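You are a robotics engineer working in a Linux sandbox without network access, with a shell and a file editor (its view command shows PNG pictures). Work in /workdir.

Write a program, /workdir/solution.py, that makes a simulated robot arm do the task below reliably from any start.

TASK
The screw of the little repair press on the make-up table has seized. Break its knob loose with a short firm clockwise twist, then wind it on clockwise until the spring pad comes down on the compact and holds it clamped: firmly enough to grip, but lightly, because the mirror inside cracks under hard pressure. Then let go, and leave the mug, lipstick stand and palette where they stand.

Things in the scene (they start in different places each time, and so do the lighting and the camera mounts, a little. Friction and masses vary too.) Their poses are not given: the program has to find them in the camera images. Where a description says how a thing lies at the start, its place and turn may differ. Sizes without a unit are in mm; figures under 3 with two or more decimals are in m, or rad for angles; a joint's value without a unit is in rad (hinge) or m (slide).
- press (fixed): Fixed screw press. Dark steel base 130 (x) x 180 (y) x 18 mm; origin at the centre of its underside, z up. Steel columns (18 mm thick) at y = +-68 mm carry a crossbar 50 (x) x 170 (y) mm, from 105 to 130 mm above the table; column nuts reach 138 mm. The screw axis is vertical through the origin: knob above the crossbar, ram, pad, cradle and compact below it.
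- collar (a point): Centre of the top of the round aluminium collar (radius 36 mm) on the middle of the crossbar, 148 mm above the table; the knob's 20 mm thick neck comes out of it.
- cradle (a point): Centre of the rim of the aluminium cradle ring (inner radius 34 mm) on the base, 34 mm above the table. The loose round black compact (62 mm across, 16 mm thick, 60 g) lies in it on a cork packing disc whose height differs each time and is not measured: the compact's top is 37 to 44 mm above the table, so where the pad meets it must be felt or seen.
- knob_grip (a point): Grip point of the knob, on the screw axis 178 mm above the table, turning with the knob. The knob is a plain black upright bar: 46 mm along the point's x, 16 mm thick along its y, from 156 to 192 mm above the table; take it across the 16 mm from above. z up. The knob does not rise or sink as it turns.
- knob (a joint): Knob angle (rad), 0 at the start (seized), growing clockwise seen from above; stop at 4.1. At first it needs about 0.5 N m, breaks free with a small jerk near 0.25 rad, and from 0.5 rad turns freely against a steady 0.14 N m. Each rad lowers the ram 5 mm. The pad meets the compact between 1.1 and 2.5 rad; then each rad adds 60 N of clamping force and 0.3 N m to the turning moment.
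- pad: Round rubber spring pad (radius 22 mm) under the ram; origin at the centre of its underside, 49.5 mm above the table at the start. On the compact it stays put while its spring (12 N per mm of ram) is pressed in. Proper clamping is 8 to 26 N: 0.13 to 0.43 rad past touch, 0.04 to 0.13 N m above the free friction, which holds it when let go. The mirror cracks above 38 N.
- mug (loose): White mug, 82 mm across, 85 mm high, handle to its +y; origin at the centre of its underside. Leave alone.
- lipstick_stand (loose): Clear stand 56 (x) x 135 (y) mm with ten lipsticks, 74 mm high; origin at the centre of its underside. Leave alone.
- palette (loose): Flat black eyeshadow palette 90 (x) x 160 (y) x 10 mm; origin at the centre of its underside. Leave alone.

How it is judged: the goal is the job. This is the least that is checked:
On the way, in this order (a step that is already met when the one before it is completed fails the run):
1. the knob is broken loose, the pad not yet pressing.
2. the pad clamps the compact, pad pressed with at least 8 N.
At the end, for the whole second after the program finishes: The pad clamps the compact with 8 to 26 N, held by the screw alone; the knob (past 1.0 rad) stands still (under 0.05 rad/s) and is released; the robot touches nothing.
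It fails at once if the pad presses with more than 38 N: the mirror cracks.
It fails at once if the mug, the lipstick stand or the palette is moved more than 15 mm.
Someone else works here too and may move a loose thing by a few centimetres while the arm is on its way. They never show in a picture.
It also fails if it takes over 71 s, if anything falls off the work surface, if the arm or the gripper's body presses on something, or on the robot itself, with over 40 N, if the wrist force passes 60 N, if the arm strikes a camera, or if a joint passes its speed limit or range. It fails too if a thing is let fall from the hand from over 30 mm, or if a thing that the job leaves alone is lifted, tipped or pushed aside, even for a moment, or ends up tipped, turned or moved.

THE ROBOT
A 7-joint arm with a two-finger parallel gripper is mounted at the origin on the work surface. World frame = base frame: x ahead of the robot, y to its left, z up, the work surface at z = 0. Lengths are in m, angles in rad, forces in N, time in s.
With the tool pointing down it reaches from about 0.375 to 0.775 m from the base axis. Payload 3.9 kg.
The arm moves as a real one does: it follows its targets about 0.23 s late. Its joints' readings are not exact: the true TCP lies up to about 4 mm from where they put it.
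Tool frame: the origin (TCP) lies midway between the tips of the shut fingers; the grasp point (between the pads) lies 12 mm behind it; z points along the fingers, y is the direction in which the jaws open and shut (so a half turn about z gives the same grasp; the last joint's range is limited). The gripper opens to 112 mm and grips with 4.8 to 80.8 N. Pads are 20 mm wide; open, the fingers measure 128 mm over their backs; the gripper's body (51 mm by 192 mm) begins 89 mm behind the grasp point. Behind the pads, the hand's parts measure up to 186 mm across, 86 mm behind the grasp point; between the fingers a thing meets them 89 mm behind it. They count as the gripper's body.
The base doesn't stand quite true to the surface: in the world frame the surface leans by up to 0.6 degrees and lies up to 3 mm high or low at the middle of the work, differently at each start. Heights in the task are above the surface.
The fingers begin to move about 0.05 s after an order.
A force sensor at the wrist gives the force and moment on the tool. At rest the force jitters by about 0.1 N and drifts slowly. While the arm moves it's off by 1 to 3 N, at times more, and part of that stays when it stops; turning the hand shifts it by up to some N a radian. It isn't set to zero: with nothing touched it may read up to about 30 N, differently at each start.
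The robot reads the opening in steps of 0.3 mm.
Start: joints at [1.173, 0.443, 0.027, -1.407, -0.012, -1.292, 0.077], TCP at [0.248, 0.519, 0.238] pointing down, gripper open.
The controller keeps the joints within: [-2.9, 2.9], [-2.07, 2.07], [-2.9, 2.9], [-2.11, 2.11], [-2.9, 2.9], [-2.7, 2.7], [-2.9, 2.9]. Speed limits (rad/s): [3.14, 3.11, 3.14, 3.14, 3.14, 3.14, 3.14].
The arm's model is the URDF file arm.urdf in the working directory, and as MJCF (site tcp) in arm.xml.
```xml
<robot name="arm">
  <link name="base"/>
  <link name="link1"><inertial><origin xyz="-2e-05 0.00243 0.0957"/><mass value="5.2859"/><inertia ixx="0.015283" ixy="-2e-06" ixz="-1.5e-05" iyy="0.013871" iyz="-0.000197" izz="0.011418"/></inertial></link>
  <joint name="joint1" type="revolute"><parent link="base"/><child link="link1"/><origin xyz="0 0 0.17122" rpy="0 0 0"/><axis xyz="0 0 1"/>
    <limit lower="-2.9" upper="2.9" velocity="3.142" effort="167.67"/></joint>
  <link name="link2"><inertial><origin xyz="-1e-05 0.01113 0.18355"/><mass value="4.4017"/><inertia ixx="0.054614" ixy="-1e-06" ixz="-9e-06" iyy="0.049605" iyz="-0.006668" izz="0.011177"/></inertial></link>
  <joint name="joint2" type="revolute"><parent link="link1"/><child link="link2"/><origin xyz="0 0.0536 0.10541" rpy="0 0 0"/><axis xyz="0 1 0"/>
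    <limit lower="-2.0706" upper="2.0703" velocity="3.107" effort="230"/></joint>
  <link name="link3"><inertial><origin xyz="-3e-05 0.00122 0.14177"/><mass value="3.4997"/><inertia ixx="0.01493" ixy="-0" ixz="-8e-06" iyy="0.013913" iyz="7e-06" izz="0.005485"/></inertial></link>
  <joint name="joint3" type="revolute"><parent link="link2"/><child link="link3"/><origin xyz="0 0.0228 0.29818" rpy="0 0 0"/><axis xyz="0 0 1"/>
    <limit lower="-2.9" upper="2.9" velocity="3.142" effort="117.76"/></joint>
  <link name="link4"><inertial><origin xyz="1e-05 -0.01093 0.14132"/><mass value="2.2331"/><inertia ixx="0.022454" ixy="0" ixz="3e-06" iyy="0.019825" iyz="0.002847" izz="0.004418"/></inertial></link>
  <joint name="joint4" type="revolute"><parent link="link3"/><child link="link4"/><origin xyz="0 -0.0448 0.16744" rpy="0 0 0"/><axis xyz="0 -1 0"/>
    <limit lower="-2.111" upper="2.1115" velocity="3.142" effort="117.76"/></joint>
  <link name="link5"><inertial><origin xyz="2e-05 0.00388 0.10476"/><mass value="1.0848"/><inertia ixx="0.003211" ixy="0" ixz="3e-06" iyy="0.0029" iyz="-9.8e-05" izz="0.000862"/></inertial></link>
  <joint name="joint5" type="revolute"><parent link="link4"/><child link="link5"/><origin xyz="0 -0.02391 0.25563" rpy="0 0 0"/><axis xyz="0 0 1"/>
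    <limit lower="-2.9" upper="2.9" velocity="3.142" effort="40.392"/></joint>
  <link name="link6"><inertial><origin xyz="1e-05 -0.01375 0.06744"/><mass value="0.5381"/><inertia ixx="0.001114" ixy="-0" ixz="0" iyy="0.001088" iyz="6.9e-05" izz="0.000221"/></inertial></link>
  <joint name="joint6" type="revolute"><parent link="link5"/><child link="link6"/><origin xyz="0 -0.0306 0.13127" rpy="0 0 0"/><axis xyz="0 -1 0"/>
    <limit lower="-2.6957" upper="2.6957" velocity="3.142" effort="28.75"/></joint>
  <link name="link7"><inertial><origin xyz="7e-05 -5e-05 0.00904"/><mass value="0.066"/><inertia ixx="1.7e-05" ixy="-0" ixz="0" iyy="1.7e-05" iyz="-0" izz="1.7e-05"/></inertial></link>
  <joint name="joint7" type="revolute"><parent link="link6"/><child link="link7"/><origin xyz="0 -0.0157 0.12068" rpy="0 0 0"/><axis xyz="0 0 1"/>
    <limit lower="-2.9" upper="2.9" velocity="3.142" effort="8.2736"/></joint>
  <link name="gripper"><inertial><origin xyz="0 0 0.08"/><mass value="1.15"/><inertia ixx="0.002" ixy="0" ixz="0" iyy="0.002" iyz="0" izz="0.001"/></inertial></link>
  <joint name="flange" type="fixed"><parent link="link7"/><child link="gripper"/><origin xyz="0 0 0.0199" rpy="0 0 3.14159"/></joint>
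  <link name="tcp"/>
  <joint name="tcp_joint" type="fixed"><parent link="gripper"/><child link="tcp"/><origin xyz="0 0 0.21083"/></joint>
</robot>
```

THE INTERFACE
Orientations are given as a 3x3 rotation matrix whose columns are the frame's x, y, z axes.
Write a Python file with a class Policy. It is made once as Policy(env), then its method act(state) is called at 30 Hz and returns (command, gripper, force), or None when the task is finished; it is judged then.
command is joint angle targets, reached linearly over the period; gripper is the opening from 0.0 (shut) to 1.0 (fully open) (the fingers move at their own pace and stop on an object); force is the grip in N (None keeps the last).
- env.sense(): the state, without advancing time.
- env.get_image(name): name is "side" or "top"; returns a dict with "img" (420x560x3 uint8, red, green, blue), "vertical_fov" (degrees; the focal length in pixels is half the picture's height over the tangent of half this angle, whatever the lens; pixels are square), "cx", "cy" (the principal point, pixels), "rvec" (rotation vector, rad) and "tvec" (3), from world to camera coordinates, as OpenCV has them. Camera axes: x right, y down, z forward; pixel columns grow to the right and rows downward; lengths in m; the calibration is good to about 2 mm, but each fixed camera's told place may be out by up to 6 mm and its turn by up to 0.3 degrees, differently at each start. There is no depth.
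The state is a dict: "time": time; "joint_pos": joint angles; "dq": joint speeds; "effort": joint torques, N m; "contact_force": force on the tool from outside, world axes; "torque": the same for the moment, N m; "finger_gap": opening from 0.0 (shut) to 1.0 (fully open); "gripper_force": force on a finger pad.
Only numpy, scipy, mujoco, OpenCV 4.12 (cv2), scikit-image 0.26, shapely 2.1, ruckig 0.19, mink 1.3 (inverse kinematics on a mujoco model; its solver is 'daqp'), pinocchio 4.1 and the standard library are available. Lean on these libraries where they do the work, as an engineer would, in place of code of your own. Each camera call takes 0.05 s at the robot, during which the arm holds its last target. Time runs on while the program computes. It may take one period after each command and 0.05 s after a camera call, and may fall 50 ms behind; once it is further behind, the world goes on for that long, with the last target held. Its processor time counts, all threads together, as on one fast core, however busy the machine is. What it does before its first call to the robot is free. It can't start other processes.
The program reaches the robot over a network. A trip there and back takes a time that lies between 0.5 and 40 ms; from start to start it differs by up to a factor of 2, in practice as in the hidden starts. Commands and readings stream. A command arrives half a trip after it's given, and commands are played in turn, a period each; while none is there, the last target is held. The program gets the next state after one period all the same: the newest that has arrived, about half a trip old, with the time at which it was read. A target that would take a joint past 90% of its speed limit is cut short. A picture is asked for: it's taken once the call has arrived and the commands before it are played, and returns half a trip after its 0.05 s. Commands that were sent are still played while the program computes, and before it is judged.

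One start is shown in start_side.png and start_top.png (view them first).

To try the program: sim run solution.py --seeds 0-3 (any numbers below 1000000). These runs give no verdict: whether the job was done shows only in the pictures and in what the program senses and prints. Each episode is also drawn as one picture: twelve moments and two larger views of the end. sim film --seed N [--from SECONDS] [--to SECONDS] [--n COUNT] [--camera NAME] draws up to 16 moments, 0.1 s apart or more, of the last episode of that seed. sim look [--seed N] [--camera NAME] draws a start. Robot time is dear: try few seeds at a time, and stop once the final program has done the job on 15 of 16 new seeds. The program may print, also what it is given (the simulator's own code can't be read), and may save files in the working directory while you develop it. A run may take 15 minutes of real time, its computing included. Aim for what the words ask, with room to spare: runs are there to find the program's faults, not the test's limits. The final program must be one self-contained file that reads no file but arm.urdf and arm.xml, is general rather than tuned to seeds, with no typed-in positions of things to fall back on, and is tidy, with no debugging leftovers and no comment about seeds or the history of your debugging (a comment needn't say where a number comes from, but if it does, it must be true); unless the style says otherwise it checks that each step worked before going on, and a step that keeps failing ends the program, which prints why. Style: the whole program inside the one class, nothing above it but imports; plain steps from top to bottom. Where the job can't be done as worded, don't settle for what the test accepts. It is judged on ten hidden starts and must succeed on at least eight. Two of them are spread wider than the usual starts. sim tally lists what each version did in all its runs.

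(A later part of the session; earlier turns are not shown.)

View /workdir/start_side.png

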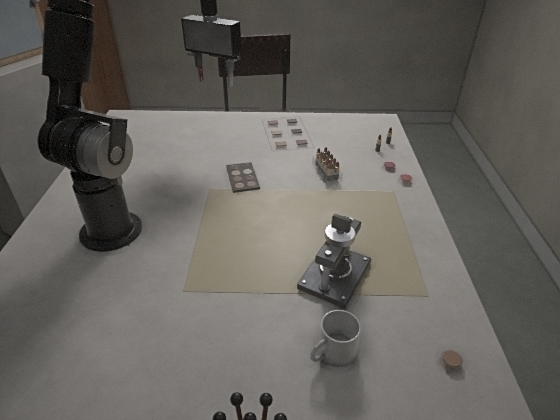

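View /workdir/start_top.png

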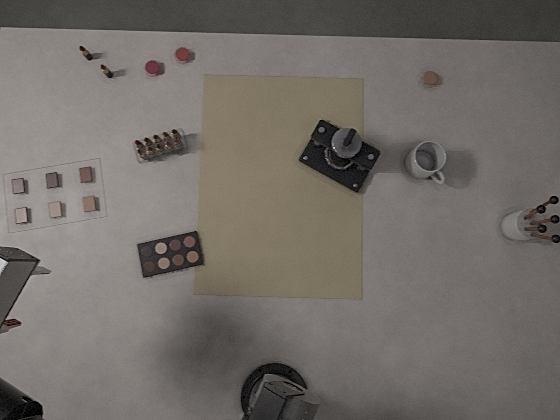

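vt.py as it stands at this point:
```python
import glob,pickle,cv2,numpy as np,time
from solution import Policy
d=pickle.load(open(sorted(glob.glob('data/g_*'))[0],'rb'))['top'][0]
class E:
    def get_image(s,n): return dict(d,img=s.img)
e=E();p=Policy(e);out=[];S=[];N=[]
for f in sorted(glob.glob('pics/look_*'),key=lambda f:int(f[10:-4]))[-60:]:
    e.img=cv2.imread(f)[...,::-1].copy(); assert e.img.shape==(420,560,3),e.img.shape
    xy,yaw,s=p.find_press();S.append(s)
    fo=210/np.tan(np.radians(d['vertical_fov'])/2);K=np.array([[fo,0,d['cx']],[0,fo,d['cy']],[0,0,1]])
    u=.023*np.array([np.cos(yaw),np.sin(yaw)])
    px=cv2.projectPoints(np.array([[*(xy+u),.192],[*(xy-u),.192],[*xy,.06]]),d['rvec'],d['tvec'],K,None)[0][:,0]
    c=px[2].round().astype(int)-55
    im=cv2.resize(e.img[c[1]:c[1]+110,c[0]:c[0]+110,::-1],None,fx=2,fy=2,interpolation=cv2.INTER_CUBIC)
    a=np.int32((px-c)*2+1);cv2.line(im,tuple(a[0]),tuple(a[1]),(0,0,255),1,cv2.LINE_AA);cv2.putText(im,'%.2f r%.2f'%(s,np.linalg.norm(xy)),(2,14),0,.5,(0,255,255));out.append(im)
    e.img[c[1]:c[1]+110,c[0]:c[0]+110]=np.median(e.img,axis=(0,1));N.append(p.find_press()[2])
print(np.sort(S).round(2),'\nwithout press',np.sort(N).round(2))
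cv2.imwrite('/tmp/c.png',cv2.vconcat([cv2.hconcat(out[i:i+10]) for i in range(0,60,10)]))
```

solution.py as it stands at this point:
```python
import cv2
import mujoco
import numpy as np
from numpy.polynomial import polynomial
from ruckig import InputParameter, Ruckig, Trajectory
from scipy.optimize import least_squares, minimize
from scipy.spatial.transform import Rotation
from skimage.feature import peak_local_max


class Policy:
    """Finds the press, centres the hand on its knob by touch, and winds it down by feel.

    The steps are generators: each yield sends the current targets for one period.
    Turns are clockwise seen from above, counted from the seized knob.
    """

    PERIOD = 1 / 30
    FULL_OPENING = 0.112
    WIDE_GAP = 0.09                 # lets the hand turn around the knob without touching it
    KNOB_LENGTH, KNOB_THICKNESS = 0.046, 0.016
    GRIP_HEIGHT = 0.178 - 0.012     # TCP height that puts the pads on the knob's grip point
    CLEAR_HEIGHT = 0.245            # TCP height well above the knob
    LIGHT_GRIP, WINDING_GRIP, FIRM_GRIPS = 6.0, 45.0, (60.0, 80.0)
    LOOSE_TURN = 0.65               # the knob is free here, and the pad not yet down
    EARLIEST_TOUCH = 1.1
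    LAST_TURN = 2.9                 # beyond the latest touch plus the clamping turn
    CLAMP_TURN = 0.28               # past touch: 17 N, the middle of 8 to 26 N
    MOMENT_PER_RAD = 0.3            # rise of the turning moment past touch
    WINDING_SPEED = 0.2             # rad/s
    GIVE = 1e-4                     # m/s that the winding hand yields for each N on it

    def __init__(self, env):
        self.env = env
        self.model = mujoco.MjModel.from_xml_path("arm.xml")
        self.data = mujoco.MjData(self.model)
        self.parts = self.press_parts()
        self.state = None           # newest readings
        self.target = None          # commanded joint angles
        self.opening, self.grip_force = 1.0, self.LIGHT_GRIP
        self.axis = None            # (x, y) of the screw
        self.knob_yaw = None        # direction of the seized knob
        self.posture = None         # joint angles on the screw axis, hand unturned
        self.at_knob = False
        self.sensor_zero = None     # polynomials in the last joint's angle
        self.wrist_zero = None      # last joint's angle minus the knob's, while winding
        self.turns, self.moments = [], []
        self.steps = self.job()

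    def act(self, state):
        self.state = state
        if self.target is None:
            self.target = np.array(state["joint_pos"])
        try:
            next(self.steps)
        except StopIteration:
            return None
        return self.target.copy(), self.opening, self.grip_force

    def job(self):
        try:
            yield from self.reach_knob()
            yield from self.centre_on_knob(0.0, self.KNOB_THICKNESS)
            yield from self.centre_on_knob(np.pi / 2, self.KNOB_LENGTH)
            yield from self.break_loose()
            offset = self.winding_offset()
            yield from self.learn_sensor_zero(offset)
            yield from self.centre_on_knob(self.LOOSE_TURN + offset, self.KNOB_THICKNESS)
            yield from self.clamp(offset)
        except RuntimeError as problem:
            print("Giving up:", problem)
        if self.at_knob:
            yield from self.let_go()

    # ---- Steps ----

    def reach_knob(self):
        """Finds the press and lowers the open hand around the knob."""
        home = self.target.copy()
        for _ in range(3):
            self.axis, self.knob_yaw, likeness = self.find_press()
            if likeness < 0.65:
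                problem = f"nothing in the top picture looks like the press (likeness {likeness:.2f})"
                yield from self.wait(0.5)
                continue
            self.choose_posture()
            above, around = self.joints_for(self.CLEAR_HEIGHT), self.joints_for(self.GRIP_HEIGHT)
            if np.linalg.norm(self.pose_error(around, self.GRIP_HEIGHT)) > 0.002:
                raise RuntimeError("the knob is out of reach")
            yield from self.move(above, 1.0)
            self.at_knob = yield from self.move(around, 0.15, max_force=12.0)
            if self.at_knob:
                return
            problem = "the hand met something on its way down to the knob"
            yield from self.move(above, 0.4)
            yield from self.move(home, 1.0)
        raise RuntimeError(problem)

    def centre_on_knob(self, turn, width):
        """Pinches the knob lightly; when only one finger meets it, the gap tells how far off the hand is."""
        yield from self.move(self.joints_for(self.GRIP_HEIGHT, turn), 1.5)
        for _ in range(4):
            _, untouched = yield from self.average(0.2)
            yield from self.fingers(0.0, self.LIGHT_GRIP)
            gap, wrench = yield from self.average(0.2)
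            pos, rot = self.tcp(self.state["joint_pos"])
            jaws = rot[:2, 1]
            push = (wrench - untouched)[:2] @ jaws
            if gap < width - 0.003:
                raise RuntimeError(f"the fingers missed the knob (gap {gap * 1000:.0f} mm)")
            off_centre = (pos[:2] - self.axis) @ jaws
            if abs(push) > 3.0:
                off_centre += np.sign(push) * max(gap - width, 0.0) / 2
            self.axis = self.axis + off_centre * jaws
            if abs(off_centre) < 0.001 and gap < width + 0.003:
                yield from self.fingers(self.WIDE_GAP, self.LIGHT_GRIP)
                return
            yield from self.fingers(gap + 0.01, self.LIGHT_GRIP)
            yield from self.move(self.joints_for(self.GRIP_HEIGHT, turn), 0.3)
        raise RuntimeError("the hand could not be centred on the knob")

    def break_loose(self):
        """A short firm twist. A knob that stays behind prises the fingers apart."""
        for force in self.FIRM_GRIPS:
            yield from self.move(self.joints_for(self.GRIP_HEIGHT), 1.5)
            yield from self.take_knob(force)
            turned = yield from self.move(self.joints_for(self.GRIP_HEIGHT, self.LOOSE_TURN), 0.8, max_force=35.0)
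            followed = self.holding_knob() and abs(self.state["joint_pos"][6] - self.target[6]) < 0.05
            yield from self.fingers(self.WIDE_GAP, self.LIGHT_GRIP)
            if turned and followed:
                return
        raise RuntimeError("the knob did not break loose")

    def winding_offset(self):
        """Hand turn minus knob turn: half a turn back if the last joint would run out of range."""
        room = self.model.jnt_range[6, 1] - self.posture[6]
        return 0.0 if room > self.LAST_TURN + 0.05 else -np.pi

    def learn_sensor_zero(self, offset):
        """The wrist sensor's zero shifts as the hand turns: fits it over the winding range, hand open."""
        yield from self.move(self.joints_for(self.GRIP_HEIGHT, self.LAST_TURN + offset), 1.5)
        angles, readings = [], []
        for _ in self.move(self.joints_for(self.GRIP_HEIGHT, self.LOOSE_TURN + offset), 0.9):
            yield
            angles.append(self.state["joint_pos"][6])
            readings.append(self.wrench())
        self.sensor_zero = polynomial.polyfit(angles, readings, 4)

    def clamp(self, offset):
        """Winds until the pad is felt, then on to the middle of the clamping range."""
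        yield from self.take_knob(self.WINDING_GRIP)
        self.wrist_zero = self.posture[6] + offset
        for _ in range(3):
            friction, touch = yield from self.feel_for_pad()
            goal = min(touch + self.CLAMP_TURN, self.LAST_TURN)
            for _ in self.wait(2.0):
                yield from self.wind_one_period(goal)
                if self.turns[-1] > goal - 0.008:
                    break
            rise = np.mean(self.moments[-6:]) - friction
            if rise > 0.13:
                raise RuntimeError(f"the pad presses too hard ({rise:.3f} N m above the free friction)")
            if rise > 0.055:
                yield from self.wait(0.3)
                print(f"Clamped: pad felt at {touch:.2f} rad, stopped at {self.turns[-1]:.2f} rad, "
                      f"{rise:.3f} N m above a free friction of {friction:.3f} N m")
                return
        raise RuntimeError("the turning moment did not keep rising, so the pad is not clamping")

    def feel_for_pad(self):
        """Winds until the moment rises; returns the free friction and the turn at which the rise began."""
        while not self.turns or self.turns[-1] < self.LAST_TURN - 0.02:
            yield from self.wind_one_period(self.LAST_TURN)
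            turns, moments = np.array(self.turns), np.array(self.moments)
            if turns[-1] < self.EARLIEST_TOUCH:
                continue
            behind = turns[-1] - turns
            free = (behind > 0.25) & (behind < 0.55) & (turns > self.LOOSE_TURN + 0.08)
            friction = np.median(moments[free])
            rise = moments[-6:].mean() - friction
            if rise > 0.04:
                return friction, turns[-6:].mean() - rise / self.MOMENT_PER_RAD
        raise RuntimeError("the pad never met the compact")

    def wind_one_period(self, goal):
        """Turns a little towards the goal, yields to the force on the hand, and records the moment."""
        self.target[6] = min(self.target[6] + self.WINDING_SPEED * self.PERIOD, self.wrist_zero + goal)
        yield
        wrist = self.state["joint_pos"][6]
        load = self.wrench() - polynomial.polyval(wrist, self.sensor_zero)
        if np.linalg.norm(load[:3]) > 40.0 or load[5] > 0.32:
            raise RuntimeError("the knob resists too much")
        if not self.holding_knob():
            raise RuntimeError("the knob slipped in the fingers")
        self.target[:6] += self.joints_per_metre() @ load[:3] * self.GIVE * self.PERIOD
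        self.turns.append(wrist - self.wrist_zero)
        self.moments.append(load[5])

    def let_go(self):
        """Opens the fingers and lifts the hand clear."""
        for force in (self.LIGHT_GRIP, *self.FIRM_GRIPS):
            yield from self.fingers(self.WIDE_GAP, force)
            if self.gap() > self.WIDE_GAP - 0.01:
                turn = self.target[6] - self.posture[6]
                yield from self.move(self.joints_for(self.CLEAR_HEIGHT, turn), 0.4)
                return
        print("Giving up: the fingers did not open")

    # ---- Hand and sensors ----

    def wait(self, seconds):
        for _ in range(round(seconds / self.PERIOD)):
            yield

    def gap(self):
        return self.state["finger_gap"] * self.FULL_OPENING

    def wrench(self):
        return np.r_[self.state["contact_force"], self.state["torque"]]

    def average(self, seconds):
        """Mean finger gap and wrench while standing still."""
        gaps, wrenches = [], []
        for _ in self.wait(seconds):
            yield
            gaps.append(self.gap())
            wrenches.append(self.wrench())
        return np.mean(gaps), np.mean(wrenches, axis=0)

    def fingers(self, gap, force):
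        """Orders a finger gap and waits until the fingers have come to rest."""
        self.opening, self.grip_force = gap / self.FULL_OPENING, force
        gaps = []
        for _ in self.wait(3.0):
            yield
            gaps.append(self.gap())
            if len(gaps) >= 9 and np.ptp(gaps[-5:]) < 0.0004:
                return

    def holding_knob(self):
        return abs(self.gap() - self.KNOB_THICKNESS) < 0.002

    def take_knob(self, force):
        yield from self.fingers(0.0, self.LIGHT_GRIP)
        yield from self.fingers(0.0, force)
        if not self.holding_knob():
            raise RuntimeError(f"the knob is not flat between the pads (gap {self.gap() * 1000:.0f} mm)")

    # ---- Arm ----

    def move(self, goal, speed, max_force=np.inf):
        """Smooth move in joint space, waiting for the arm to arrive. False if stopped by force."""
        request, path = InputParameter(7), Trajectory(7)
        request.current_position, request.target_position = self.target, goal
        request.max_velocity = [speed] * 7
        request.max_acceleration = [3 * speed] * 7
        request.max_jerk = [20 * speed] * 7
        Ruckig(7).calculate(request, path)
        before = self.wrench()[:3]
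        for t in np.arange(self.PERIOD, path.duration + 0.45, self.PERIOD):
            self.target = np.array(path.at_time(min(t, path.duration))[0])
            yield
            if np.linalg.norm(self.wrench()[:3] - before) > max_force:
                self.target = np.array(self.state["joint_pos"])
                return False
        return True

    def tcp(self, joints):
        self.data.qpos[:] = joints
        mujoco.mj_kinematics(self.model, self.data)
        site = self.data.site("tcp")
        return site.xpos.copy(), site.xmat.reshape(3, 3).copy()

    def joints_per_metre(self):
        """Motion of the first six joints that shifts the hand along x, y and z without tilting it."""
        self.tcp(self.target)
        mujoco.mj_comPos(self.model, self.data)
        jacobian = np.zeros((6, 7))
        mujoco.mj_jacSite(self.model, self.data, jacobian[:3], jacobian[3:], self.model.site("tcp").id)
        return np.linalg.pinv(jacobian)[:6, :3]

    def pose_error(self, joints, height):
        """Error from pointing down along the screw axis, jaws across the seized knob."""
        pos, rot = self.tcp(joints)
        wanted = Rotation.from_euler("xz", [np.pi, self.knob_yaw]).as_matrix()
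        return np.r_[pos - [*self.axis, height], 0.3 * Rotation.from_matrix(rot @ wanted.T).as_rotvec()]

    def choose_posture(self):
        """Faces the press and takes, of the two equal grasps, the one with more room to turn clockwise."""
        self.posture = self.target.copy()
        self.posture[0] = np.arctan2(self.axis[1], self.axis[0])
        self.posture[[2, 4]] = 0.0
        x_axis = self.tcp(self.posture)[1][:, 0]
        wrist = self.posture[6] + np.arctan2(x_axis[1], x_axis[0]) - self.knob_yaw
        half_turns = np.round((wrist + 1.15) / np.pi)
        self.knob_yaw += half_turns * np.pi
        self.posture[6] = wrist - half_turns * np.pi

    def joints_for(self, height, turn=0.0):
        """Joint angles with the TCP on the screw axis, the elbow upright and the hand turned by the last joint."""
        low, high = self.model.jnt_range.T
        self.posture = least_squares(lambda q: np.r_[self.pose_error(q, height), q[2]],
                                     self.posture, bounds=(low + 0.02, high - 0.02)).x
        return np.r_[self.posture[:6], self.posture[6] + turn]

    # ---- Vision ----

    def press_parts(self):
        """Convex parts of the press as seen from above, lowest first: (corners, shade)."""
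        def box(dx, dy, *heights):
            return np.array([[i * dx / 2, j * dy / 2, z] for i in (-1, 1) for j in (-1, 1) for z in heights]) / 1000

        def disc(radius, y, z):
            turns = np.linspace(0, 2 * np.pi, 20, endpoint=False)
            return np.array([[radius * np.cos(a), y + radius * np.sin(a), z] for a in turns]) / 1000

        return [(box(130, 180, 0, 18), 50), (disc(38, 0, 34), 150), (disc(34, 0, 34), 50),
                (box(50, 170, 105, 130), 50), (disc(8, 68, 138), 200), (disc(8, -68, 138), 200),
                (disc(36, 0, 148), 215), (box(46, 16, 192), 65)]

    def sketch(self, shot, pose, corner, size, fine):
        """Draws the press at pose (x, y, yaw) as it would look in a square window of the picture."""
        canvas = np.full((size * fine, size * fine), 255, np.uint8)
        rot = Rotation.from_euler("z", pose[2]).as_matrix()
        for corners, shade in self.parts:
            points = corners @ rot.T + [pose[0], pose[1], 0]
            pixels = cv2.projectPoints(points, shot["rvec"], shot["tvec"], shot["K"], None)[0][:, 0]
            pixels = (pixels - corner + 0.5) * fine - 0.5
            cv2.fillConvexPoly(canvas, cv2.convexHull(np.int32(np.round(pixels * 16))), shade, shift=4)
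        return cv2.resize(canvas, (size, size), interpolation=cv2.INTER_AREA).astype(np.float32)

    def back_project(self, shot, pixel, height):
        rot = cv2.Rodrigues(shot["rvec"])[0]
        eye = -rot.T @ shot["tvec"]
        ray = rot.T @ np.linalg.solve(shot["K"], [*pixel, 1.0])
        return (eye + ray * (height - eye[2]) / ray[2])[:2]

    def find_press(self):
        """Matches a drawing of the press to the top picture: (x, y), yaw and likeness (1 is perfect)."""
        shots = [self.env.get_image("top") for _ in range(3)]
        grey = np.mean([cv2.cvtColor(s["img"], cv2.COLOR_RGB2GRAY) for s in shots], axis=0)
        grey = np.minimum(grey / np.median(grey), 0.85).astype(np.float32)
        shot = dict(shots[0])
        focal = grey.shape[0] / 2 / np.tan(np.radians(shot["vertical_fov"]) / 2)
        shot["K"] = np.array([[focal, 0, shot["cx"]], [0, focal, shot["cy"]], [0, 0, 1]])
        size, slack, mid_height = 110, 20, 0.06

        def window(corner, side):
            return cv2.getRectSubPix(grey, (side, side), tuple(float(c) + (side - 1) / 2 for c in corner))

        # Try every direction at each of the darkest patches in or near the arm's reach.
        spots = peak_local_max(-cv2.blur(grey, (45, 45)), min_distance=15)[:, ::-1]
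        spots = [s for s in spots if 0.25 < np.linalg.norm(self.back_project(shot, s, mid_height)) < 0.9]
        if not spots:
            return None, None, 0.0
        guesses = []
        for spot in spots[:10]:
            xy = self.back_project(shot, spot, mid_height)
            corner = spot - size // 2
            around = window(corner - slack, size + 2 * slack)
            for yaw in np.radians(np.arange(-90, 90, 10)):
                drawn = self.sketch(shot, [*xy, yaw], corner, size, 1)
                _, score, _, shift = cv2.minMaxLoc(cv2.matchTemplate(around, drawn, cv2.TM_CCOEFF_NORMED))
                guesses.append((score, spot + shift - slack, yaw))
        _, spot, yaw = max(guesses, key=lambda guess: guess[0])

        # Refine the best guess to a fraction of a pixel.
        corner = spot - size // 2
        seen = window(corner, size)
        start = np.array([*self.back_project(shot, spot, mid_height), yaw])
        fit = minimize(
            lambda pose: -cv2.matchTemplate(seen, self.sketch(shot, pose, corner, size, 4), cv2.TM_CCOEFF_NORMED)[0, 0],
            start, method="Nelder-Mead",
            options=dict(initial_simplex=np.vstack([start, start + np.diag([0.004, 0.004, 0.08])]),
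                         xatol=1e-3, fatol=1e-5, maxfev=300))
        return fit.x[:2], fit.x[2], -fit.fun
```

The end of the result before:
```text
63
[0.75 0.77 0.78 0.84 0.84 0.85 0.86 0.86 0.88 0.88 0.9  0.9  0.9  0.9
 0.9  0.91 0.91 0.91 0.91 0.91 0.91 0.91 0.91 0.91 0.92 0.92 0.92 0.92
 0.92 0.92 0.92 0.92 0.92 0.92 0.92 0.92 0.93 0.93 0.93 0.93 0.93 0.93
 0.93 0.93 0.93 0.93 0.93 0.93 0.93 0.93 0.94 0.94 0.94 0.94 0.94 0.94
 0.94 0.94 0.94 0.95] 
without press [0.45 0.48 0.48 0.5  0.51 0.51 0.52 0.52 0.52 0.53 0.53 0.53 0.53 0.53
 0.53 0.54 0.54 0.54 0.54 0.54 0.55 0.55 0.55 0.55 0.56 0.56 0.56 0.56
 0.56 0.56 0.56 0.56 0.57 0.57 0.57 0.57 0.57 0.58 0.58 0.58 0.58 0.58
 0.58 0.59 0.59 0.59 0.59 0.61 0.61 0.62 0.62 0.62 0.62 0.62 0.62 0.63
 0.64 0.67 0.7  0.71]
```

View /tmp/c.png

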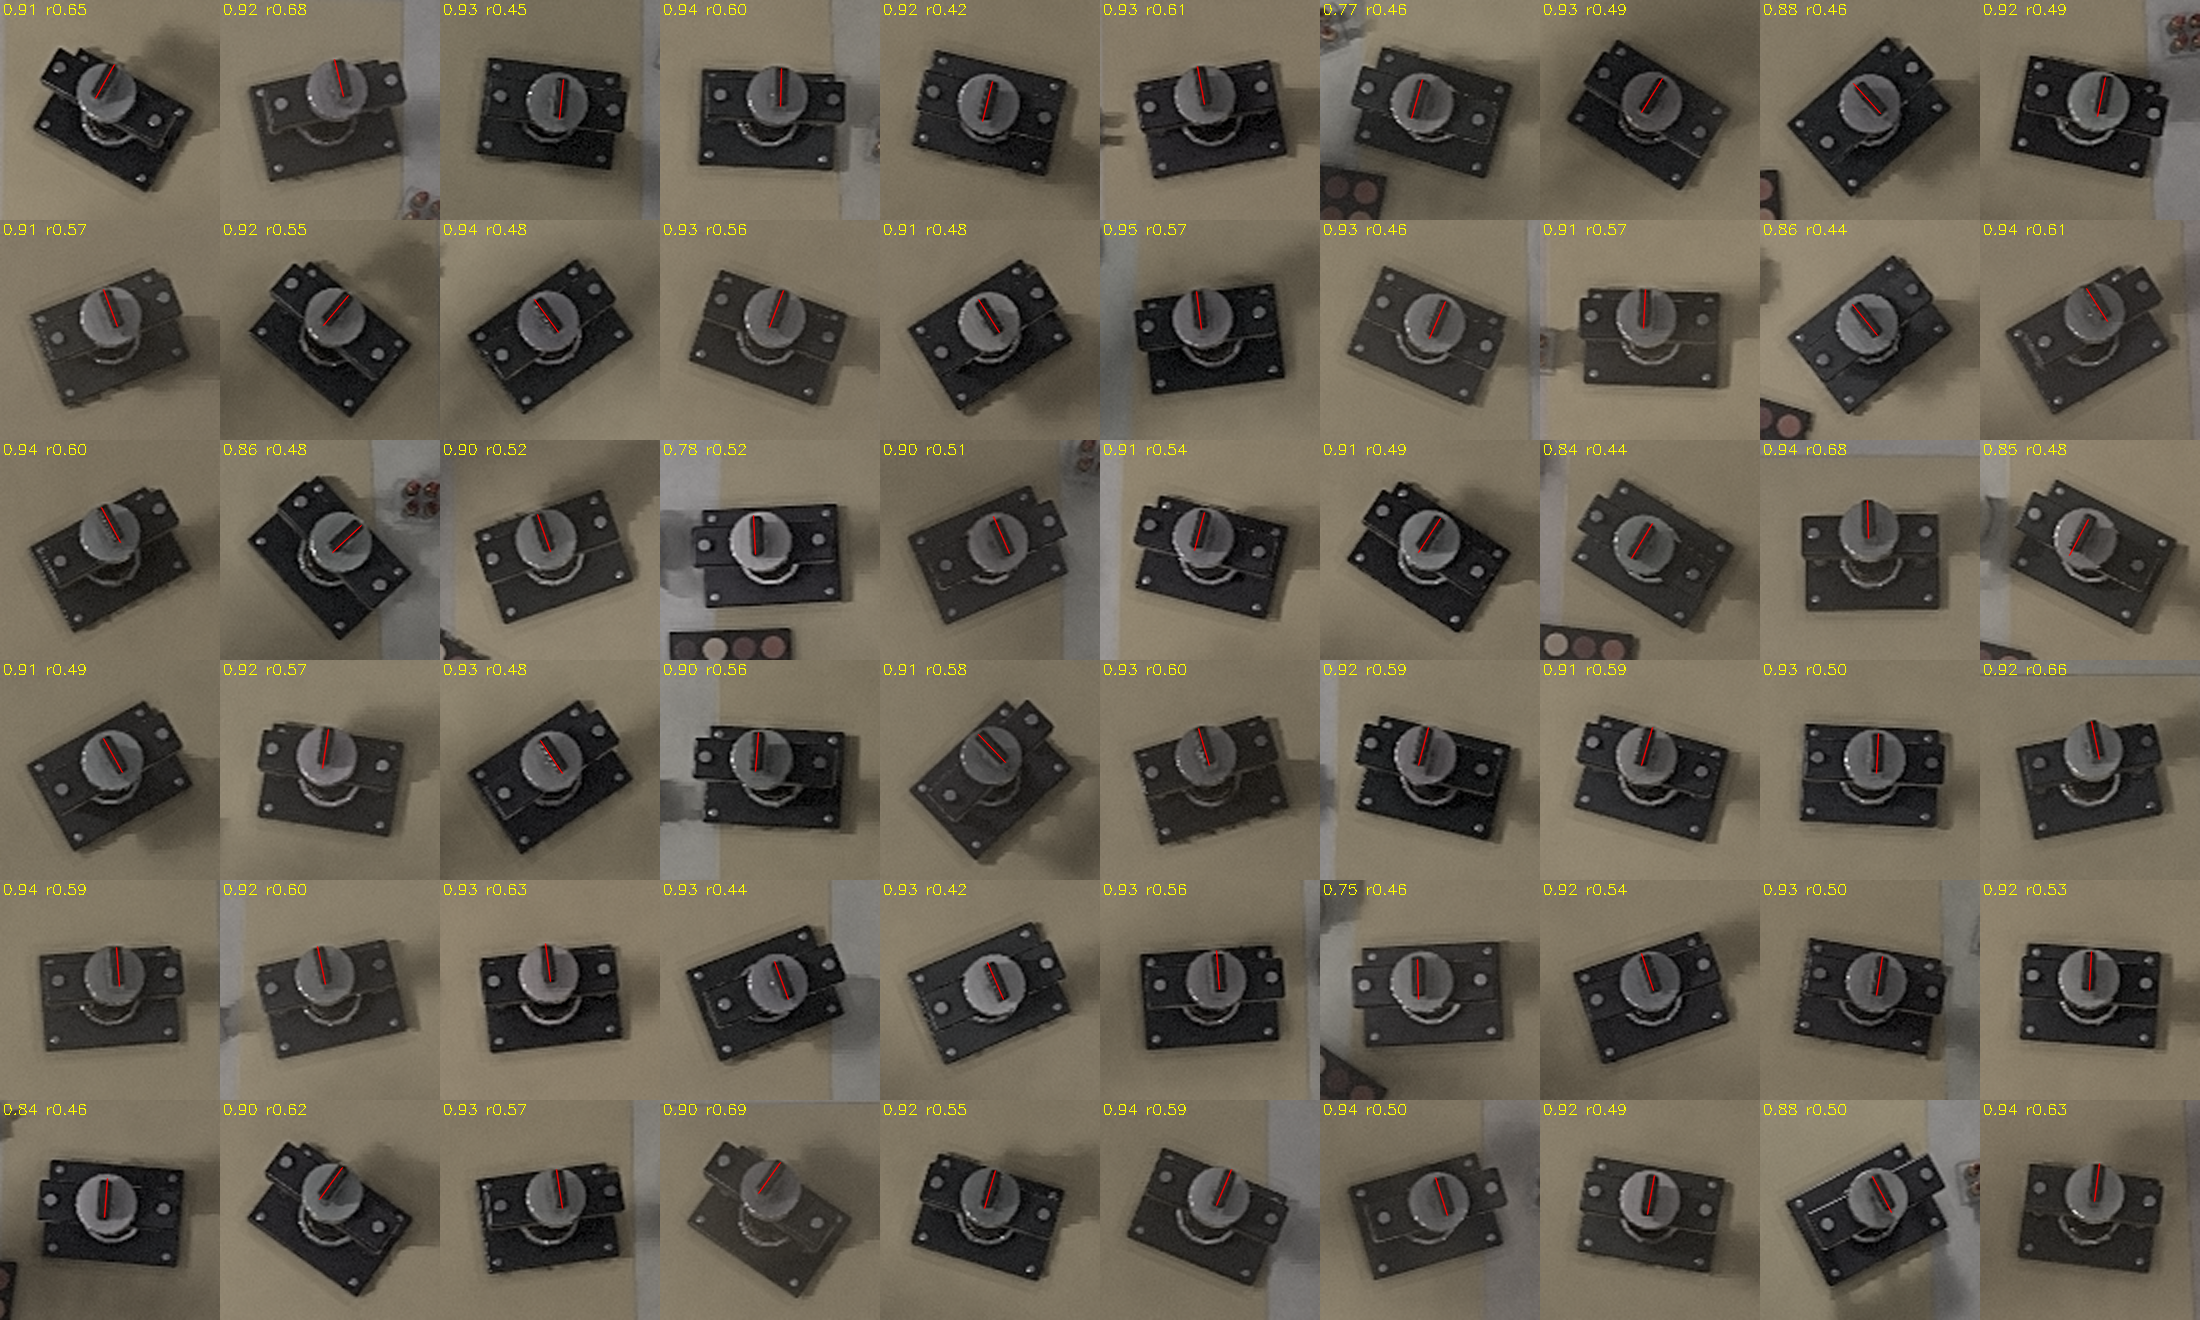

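```bash
cd /workdir; python3 - <<'E'
s=open('solution.py').read()
def rep(a,b):
    global s
    assert a in s,a
    s=s.replace(a,b)
rep("""        # Try every direction""","""        def near(drawn):
            \"\"\"The drawn press and a thin margin, so that neighbouring things do not count.\"\"\"
            return cv2.dilate(np.uint8(drawn < 255), cv2.getStructuringElement(cv2.MORPH_ELLIPSE, (15, 15)))

        # Try every direction""")
rep("""                _, score, _, shift = cv2.minMaxLoc(cv2.matchTemplate(around, drawn, cv2.TM_CCOEFF_NORMED))
""","""                scores = cv2.matchTemplate(around, drawn, cv2.TM_CCOEFF_NORMED, mask=near(drawn))
                _, score, _, shift = cv2.minMaxLoc(np.where(np.abs(scores) <= 1, scores, 0))
""")
rep("""        seen = window(corner, size)
        start = np.array([*self.back_project(shot, spot, mid_height), yaw])
""","""        start = np.array([*self.back_project(shot, spot, mid_height), yaw])
        mask = near(self.sketch(shot, start, corner, size, 1)) > 0
        seen = window(corner, size)[mask]
""")
rep("-cv2.matchTemplate(seen, self.sketch(shot, pose, corner, size, 4), cv2.TM_CCOEFF_NORMED)[0, 0]","-np.corrcoef(seen, self.sketch(shot, pose, corner, size, 4)[mask])[0, 1]")
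open('solution.py','w').write(s)
E
time python3 vt.py
```

View /tmp/c.png

```text
[0.79 0.82 0.83 0.83 0.84 0.84 0.84 0.85 0.85 0.85 0.85 0.86 0.86 0.86
 0.86 0.86 0.86 0.86 0.87 0.87 0.87 0.87 0.87 0.87 0.87 0.87 0.87 0.87
 0.88 0.88 0.88 0.88 0.88 0.88 0.88 0.88 0.88 0.89 0.89 0.89 0.89 0.89
 0.89 0.89 0.89 0.89 0.89 0.89 0.89 0.9  0.9  0.9  0.9  0.9  0.9  0.9
 0.9  0.91 0.91 0.91] 
without press [0.36 0.37 0.38 0.38 0.39 0.39 0.39 0.4  0.4  0.4  0.4  0.4  0.4  0.41
 0.41 0.41 0.41 0.41 0.41 0.41 0.41 0.42 0.42 0.42 0.42 0.43 0.43 0.43
 0.43 0.43 0.43 0.44 0.44 0.44 0.44 0.44 0.44 0.44 0.44 0.44 0.44 0.45
 0.45 0.45 0.45 0.45 0.46 0.46 0.47 0.48 0.49 0.49 0.49 0.51 0.51 0.52
 0.52 0.53 0.53 0.53]

real	1m46.851s
user	1m46.823s
sys	0m0.578s
```

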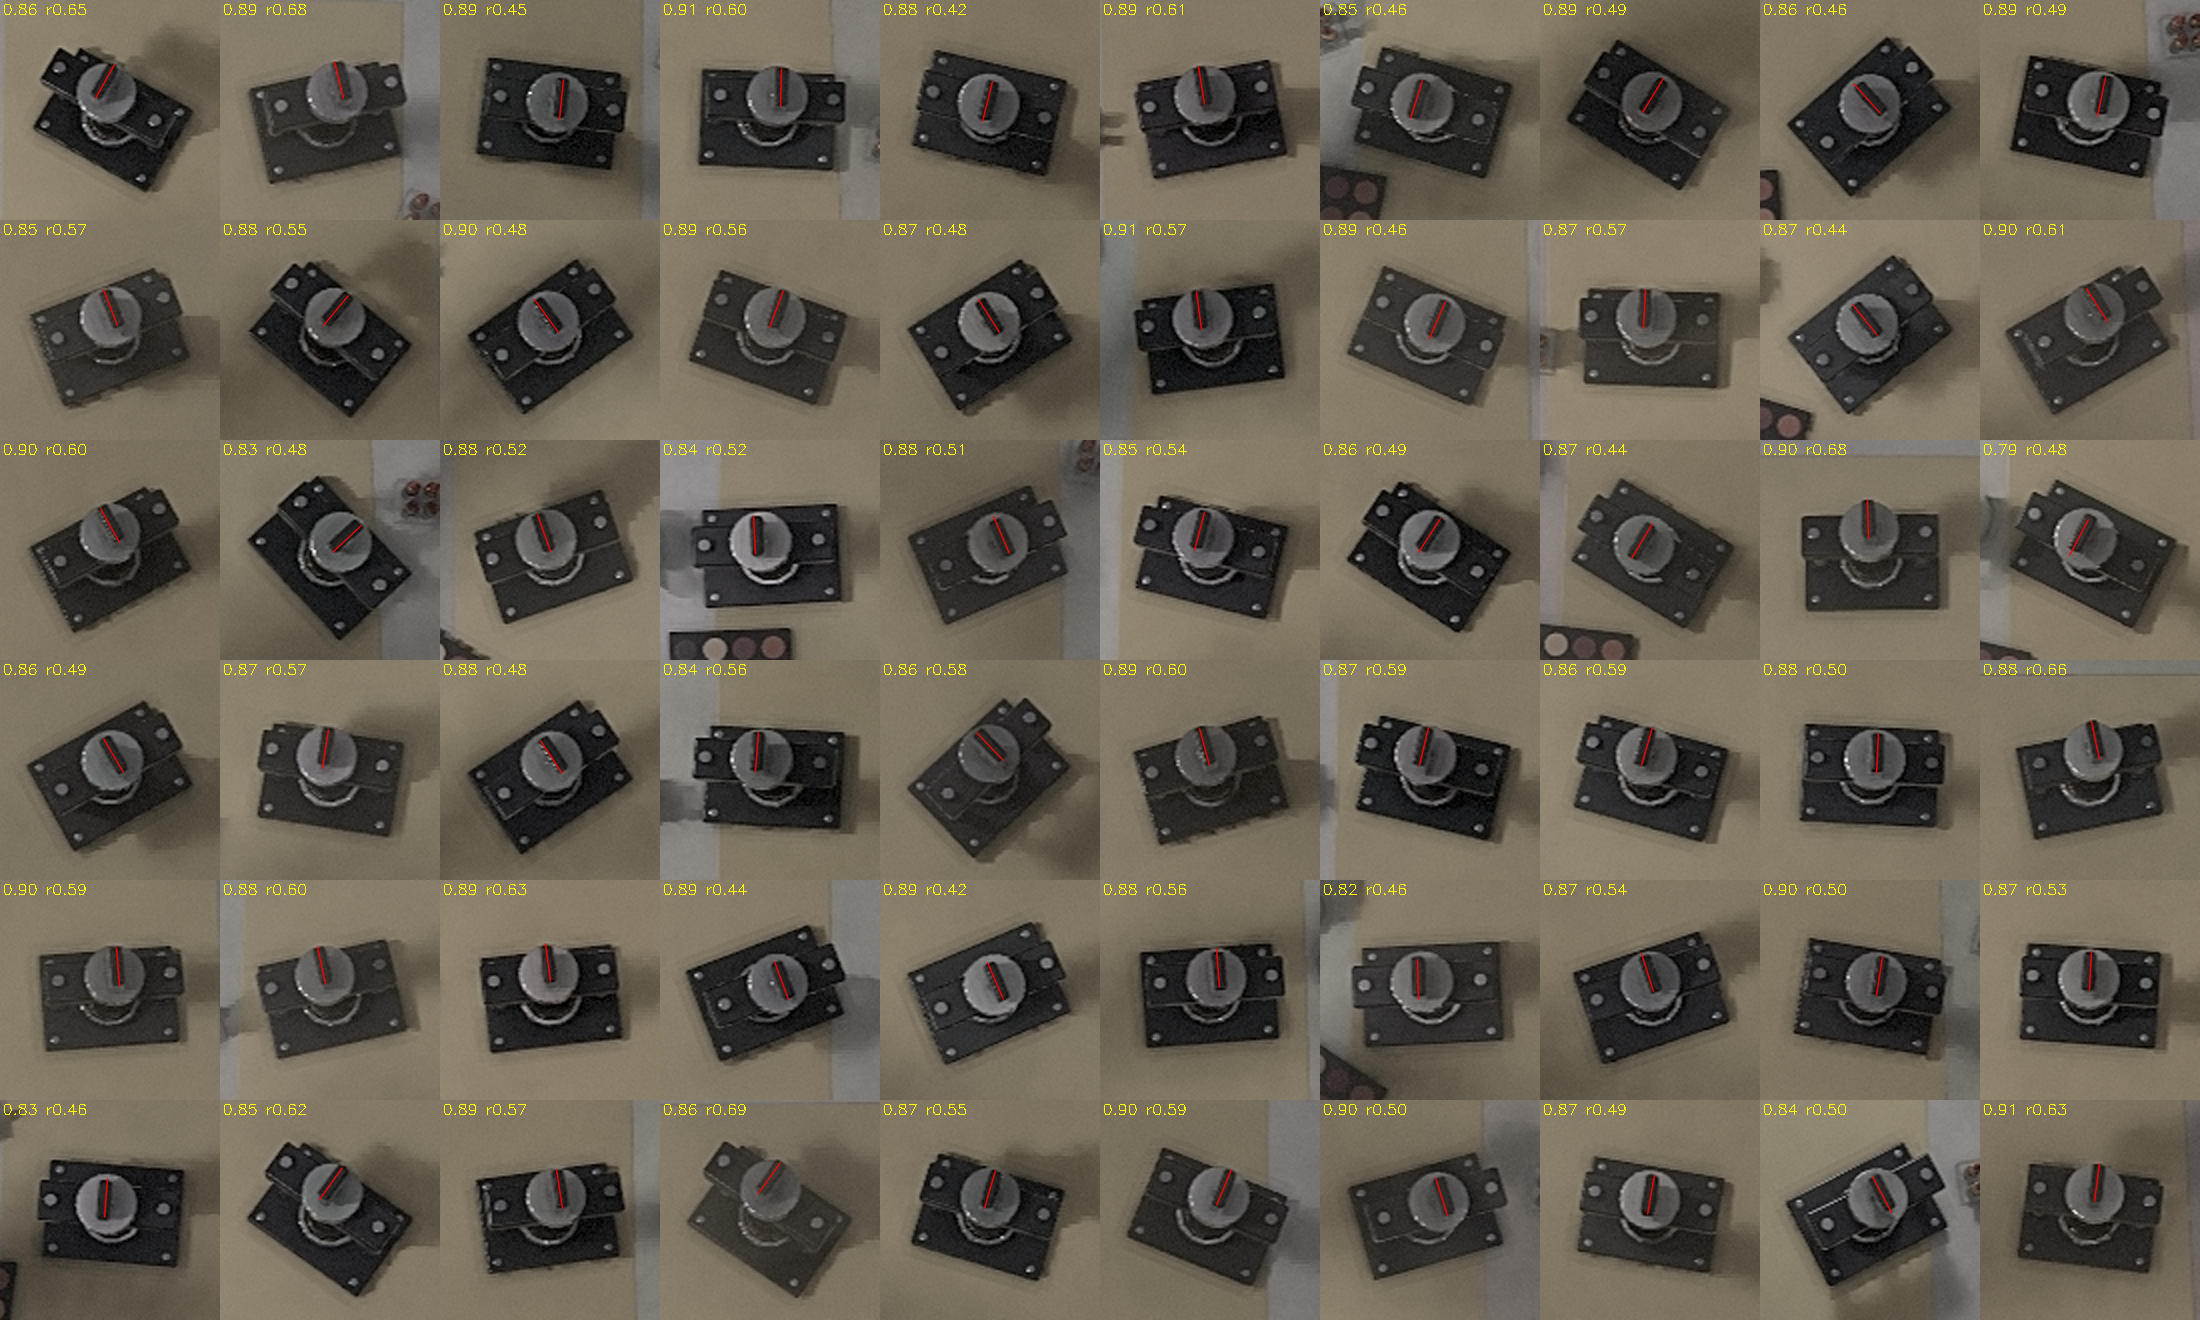

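```bash
cd /workdir; sed -i 's/likeness < 0.65/likeness < 0.6/' solution.py; sim run solution.py --seeds 100-107
```

```text
seed 100: ran (39.24 s, 0.83 s of it while the program computed)
  peaks (forces smoothed over 0.04 s; joint_speed as a share of its limit): {'wrist_N': 14.72, 'joint_speed': 0.48}
  printed:
    Clamped: pad felt at 1.35 rad, stopped at 1.62 rad, 0.089 N m above a free friction of 0.136 N m
seed 101: ran (37.51 s, 0.73 s of it while the program computed)
  peaks (forces smoothed over 0.04 s; joint_speed as a share of its limit): {'wrist_N': 14.0, 'joint_speed': 0.48}
  printed:
    Clamped: pad felt at 1.27 rad, stopped at 1.54 rad, 0.088 N m above a free friction of 0.144 N m
seed 102: ran (38.55 s, 0.88 s of it while the program computed)
  peaks (forces smoothed over 0.04 s; joint_speed as a share of its limit): {'wrist_N': 16.11, 'joint_speed': 0.48}
  printed:
    Clamped: pad felt at 1.20 rad, stopped at 1.47 rad, 0.081 N m above a free friction of 0.135 N m
seed 103: ran (42.24 s, 0.73 s of it while the program computed)
  peaks (forces smoothed over 0.04 s; joint_speed as a share of its limit): {'wrist_N': 14.2, 'joint_speed': 0.48}
  printed:
    Clamped: pad felt at 2.06 rad, stopped at 2.33 rad, 0.086 N m above a free friction of 0.138 N m
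seed 104: ran (39.18 s, 0.78 s of it while the program computed)
  peaks (forces smoothed over 0.04 s; joint_speed as a share of its limit): {'wrist_N': 16.6, 'joint_speed': 0.48}
  printed:
    Clamped: pad felt at 1.42 rad, stopped at 1.69 rad, 0.083 N m above a free friction of 0.135 N m
seed 105: ran (38.49 s, 0.85 s of it while the program computed)
  peaks (forces smoothed over 0.04 s; joint_speed as a share of its limit): {'wrist_N': 13.96, 'joint_speed': 0.48}
  printed:
    Clamped: pad felt at 1.21 rad, stopped at 1.49 rad, 0.080 N m above a free friction of 0.131 N m
seed 106: ran (43.2 s, 0.81 s of it while the program computed)
  peaks (forces smoothed over 0.04 s; joint_speed as a share of its limit): {'wrist_N': 17.69, 'joint_speed': 0.48}
  printed:
    Clamped: pad felt at 2.00 rad, stopped at 2.28 rad, 0.086 N m above a free friction of 0.137 N m
seed 107: ran (39.68 s, 0.79 s of it while the program computed)
  peaks (forces smoothed over 0.04 s; joint_speed as a share of its limit): {'wrist_N': 15.61, 'joint_speed': 0.48}
  printed:
    Clamped: pad felt at 1.87 rad, stopped at 2.15 rad, 0.069 N m above a free friction of 0.130 N m
seed 100 drawn, picture: /workdir/pics/film_30_100.png
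seed 101 drawn, picture: /workdir/pics/film_30_101.png
seed 102 drawn, picture: /workdir/pics/film_30_102.png
seed 103 drawn, picture: /workdir/pics/film_30_103.png
seed 104 drawn, picture: /workdir/pics/film_30_104.png
seed 105 drawn, picture: /workdir/pics/film_30_105.png
seed 106 drawn, picture: /workdir/pics/film_30_106.png
seed 107 drawn, picture: /workdir/pics/film_30_107.png
8 run
```

```bash
cd /workdir; sim run solution.py --seeds 108-115 | grep -v drawn; sim tally; cat solution.py | sed -n 1,125p
```

View /workdir/pics/film_30_107.png

```text
seed 108: ran (39.52 s, 0.98 s of it while the program computed)
  peaks (forces smoothed over 0.04 s; joint_speed as a share of its limit): {'wrist_N': 18.0, 'joint_speed': 0.48}
  printed:
    Clamped: pad felt at 1.80 rad, stopped at 2.07 rad, 0.087 N m above a free friction of 0.136 N m
seed 109: ran (46.3 s, 0.97 s of it while the program computed)
  peaks (forces smoothed over 0.04 s; joint_speed as a share of its limit): {'wrist_N': 13.47, 'joint_speed': 0.48}
  printed:
    Clamped: pad felt at 2.23 rad, stopped at 2.51 rad, 0.078 N m above a free friction of 0.130 N m
seed 110: ran (44.36 s, 0.9 s of it while the program computed)
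  peaks (forces smoothed over 0.04 s; joint_speed as a share of its limit): {'wrist_N': 14.52, 'joint_speed': 0.48}
  printed:
    Clamped: pad felt at 2.37 rad, stopped at 2.65 rad, 0.086 N m above a free friction of 0.138 N m
seed 111: ran (40.51 s, 0.82 s of it while the program computed)
  peaks (forces smoothed over 0.04 s; joint_speed as a share of its limit): {'wrist_N': 16.32, 'joint_speed': 0.48}
  printed:
    Clamped: pad felt at 1.34 rad, stopped at 1.61 rad, 0.085 N m above a free friction of 0.139 N m
seed 112: ran (39.23 s, 0.79 s of it while the program computed)
  peaks (forces smoothed over 0.04 s; joint_speed as a share of its limit): {'wrist_N': 12.03, 'joint_speed': 0.48}
  printed:
    Clamped: pad felt at 1.31 rad, stopped at 1.58 rad, 0.079 N m above a free friction of 0.136 N m
seed 113: ran (41.83 s, 0.83 s of it while the program computed)
  peaks (forces smoothed over 0.04 s; joint_speed as a share of its limit): {'wrist_N': 17.04, 'joint_speed': 0.48}
  printed:
    Clamped: pad felt at 1.77 rad, stopped at 2.04 rad, 0.082 N m above a free friction of 0.131 N m
seed 114: ran (42.83 s, 0.78 s of it while the program computed)
  peaks (forces smoothed over 0.04 s; joint_speed as a share of its limit): {'wrist_N': 15.98, 'joint_speed': 0.48}
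  printed:
    Clamped: pad felt at 1.85 rad, stopped at 2.12 rad, 0.086 N m above a free friction of 0.139 N m
seed 115: ran (40.03 s, 0.69 s of it while the program computed)
  peaks (forces smoothed over 0.04 s; joint_speed as a share of its limit): {'wrist_N': 12.27, 'joint_speed': 0.48}
  printed:
    Clamped: pad felt at 1.60 rad, stopped at 1.87 rad, 0.087 N m above a free friction of 0.136 N m
8 run
version 1, grab.py: 12 runs, on seeds 0-11; peak wrist force 0 N, highest fall 0 mm, largest shift of a thing to be left alone 0 mm
version 2, dev.py: 2 runs, on seeds 0-1; peak wrist force 18 N, highest fall 0 mm, largest shift of a thing to be left alone 0 mm
version 3, dev.py: 4 runs, on seeds 0-3; peak wrist force 17 N, highest fall 0 mm, largest shift of a thing to be left alone 0 mm
version 4, dev.py: 4 runs, on seeds 2-5; peak wrist force 17 N, highest fall 0 mm, largest shift of a thing to be left alone 0 mm
version 5, solution.py as it stands: 16 runs, on seeds 100-115; peak wrist force 18 N, highest fall 0 mm, largest shift of a thing to be left alone 0 mm
import cv2
import mujoco
import numpy as np
from numpy.polynomial import polynomial
from ruckig import InputParameter, Ruckig, Trajectory
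from scipy.optimize import least_squares, minimize
from scipy.spatial.transform import Rotation
from skimage.feature import peak_local_max


class Policy:
    """Finds the press, centres the hand on its knob by touch, and winds it down by feel.

    The steps are generators: each yield sends the current targets for one period.
    Turns are clockwise seen from above, counted from the seized knob.
    """

    PERIOD = 1 / 30
    FULL_OPENING = 0.112
    WIDE_GAP = 0.09                 # lets the hand turn around the knob without touching it
    KNOB_LENGTH, KNOB_THICKNESS = 0.046, 0.016
    GRIP_HEIGHT = 0.178 - 0.012     # TCP height that puts the pads on the knob's grip point
    CLEAR_HEIGHT = 0.245            # TCP height well above the knob
    LIGHT_GRIP, WINDING_GRIP, FIRM_GRIPS = 6.0, 45.0, (60.0, 80.0)
    LOOSE_TURN = 0.65               # the knob is free here, and the pad not yet down
    EARLIEST_TOUCH = 1.1
    LAST_TURN = 2.9                 # beyond the latest touch plus the clamping turn
    CLAMP_TURN = 0.28               # past touch: 17 N, the middle of 8 to 26 N
    MOMENT_PER_RAD = 0.3            # rise of the turning moment past touch
    WINDING_SPEED = 0.2             # rad/s
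    GIVE = 1e-4                     # m/s that the winding hand yields for each N on it

    def __init__(self, env):
        self.env = env
        self.model = mujoco.MjModel.from_xml_path("arm.xml")
        self.data = mujoco.MjData(self.model)
        self.parts = self.press_parts()
        self.state = None           # newest readings
        self.target = None          # commanded joint angles
        self.opening, self.grip_force = 1.0, self.LIGHT_GRIP
        self.axis = None            # (x, y) of the screw
        self.knob_yaw = None        # direction of the seized knob
        self.posture = None         # joint angles on the screw axis, hand unturned
        self.at_knob = False
        self.sensor_zero = None     # polynomials in the last joint's angle
        self.wrist_zero = None      # last joint's angle minus the knob's, while winding
        self.turns, self.moments = [], []
        self.steps = self.job()

    def act(self, state):
        self.state = state
        if self.target is None:
            self.target = np.array(state["joint_pos"])
        try:
            next(self.steps)
        except StopIteration:
            return None
        return self.target.copy(), self.opening, self.grip_force

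    def job(self):
        try:
            yield from self.reach_knob()
            yield from self.centre_on_knob(0.0, self.KNOB_THICKNESS)
            yield from self.centre_on_knob(np.pi / 2, self.KNOB_LENGTH)
            yield from self.break_loose()
            offset = self.winding_offset()
            yield from self.learn_sensor_zero(offset)
            yield from self.centre_on_knob(self.LOOSE_TURN + offset, self.KNOB_THICKNESS)
            yield from self.clamp(offset)
        except RuntimeError as problem:
            print("Giving up:", problem)
        if self.at_knob:
            yield from self.let_go()

    # ---- Steps ----

    def reach_knob(self):
        """Finds the press and lowers the open hand around the knob."""
        home = self.target.copy()
        for _ in range(3):
            self.axis, self.knob_yaw, likeness = self.find_press()
            if likeness < 0.6:
                problem = f"nothing in the top picture looks like the press (likeness {likeness:.2f})"
                yield from self.wait(0.5)
                continue
            self.choose_posture()
            above, around = self.joints_for(self.CLEAR_HEIGHT), self.joints_for(self.GRIP_HEIGHT)
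            if np.linalg.norm(self.pose_error(around, self.GRIP_HEIGHT)) > 0.002:
                raise RuntimeError("the knob is out of reach")
            yield from self.move(above, 1.0)
            self.at_knob = yield from self.move(around, 0.15, max_force=12.0)
            if self.at_knob:
                return
            problem = "the hand met something on its way down to the knob"
            yield from self.move(above, 0.4)
            yield from self.move(home, 1.0)
        raise RuntimeError(problem)

    def centre_on_knob(self, turn, width):
        """Pinches the knob lightly; when only one finger meets it, the gap tells how far off the hand is."""
        yield from self.move(self.joints_for(self.GRIP_HEIGHT, turn), 1.5)
        for _ in range(4):
            _, untouched = yield from self.average(0.2)
            yield from self.fingers(0.0, self.LIGHT_GRIP)
            gap, wrench = yield from self.average(0.2)
            pos, rot = self.tcp(self.state["joint_pos"])
            jaws = rot[:2, 1]
            push = (wrench - untouched)[:2] @ jaws
            if gap < width - 0.003:
                raise RuntimeError(f"the fingers missed the knob (gap {gap * 1000:.0f} mm)")
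            off_centre = (pos[:2] - self.axis) @ jaws
            if abs(push) > 3.0:
                off_centre += np.sign(push) * max(gap - width, 0.0) / 2
            self.axis = self.axis + off_centre * jaws
            if abs(off_centre) < 0.001 and gap < width + 0.003:
                yield from self.fingers(self.WIDE_GAP, self.LIGHT_GRIP)
                return
            yield from self.fingers(gap + 0.01, self.LIGHT_GRIP)
            yield from self.move(self.joints_for(self.GRIP_HEIGHT, turn), 0.3)
        raise RuntimeError("the hand could not be centred on the knob")

    def break_loose(self):
        """A short firm twist. A knob that stays behind prises the fingers apart."""
        for force in self.FIRM_GRIPS:
            yield from self.move(self.joints_for(self.GRIP_HEIGHT), 1.5)
```

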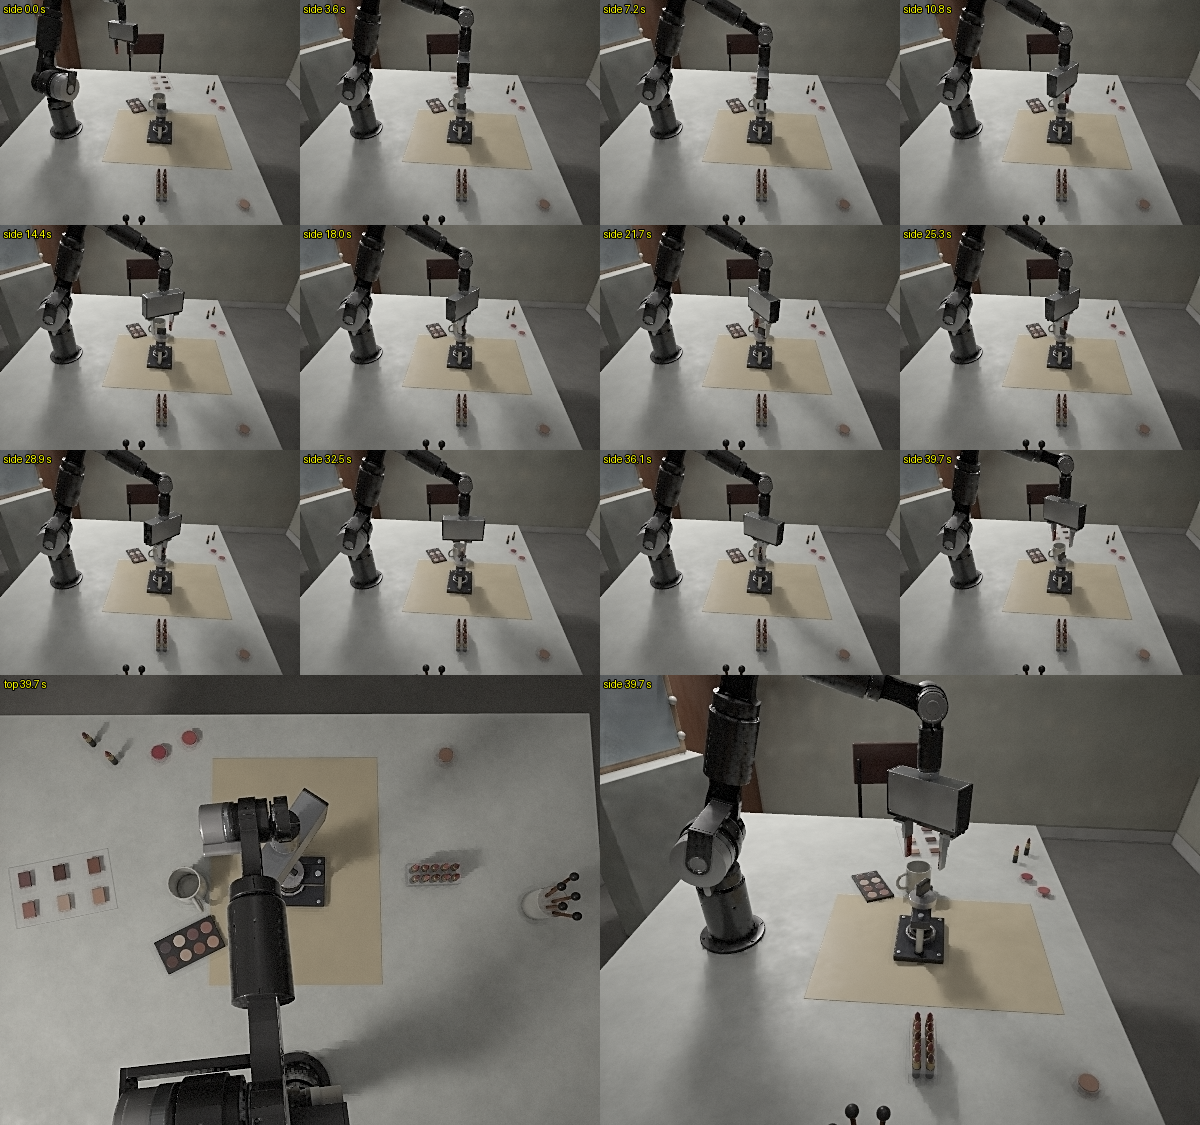

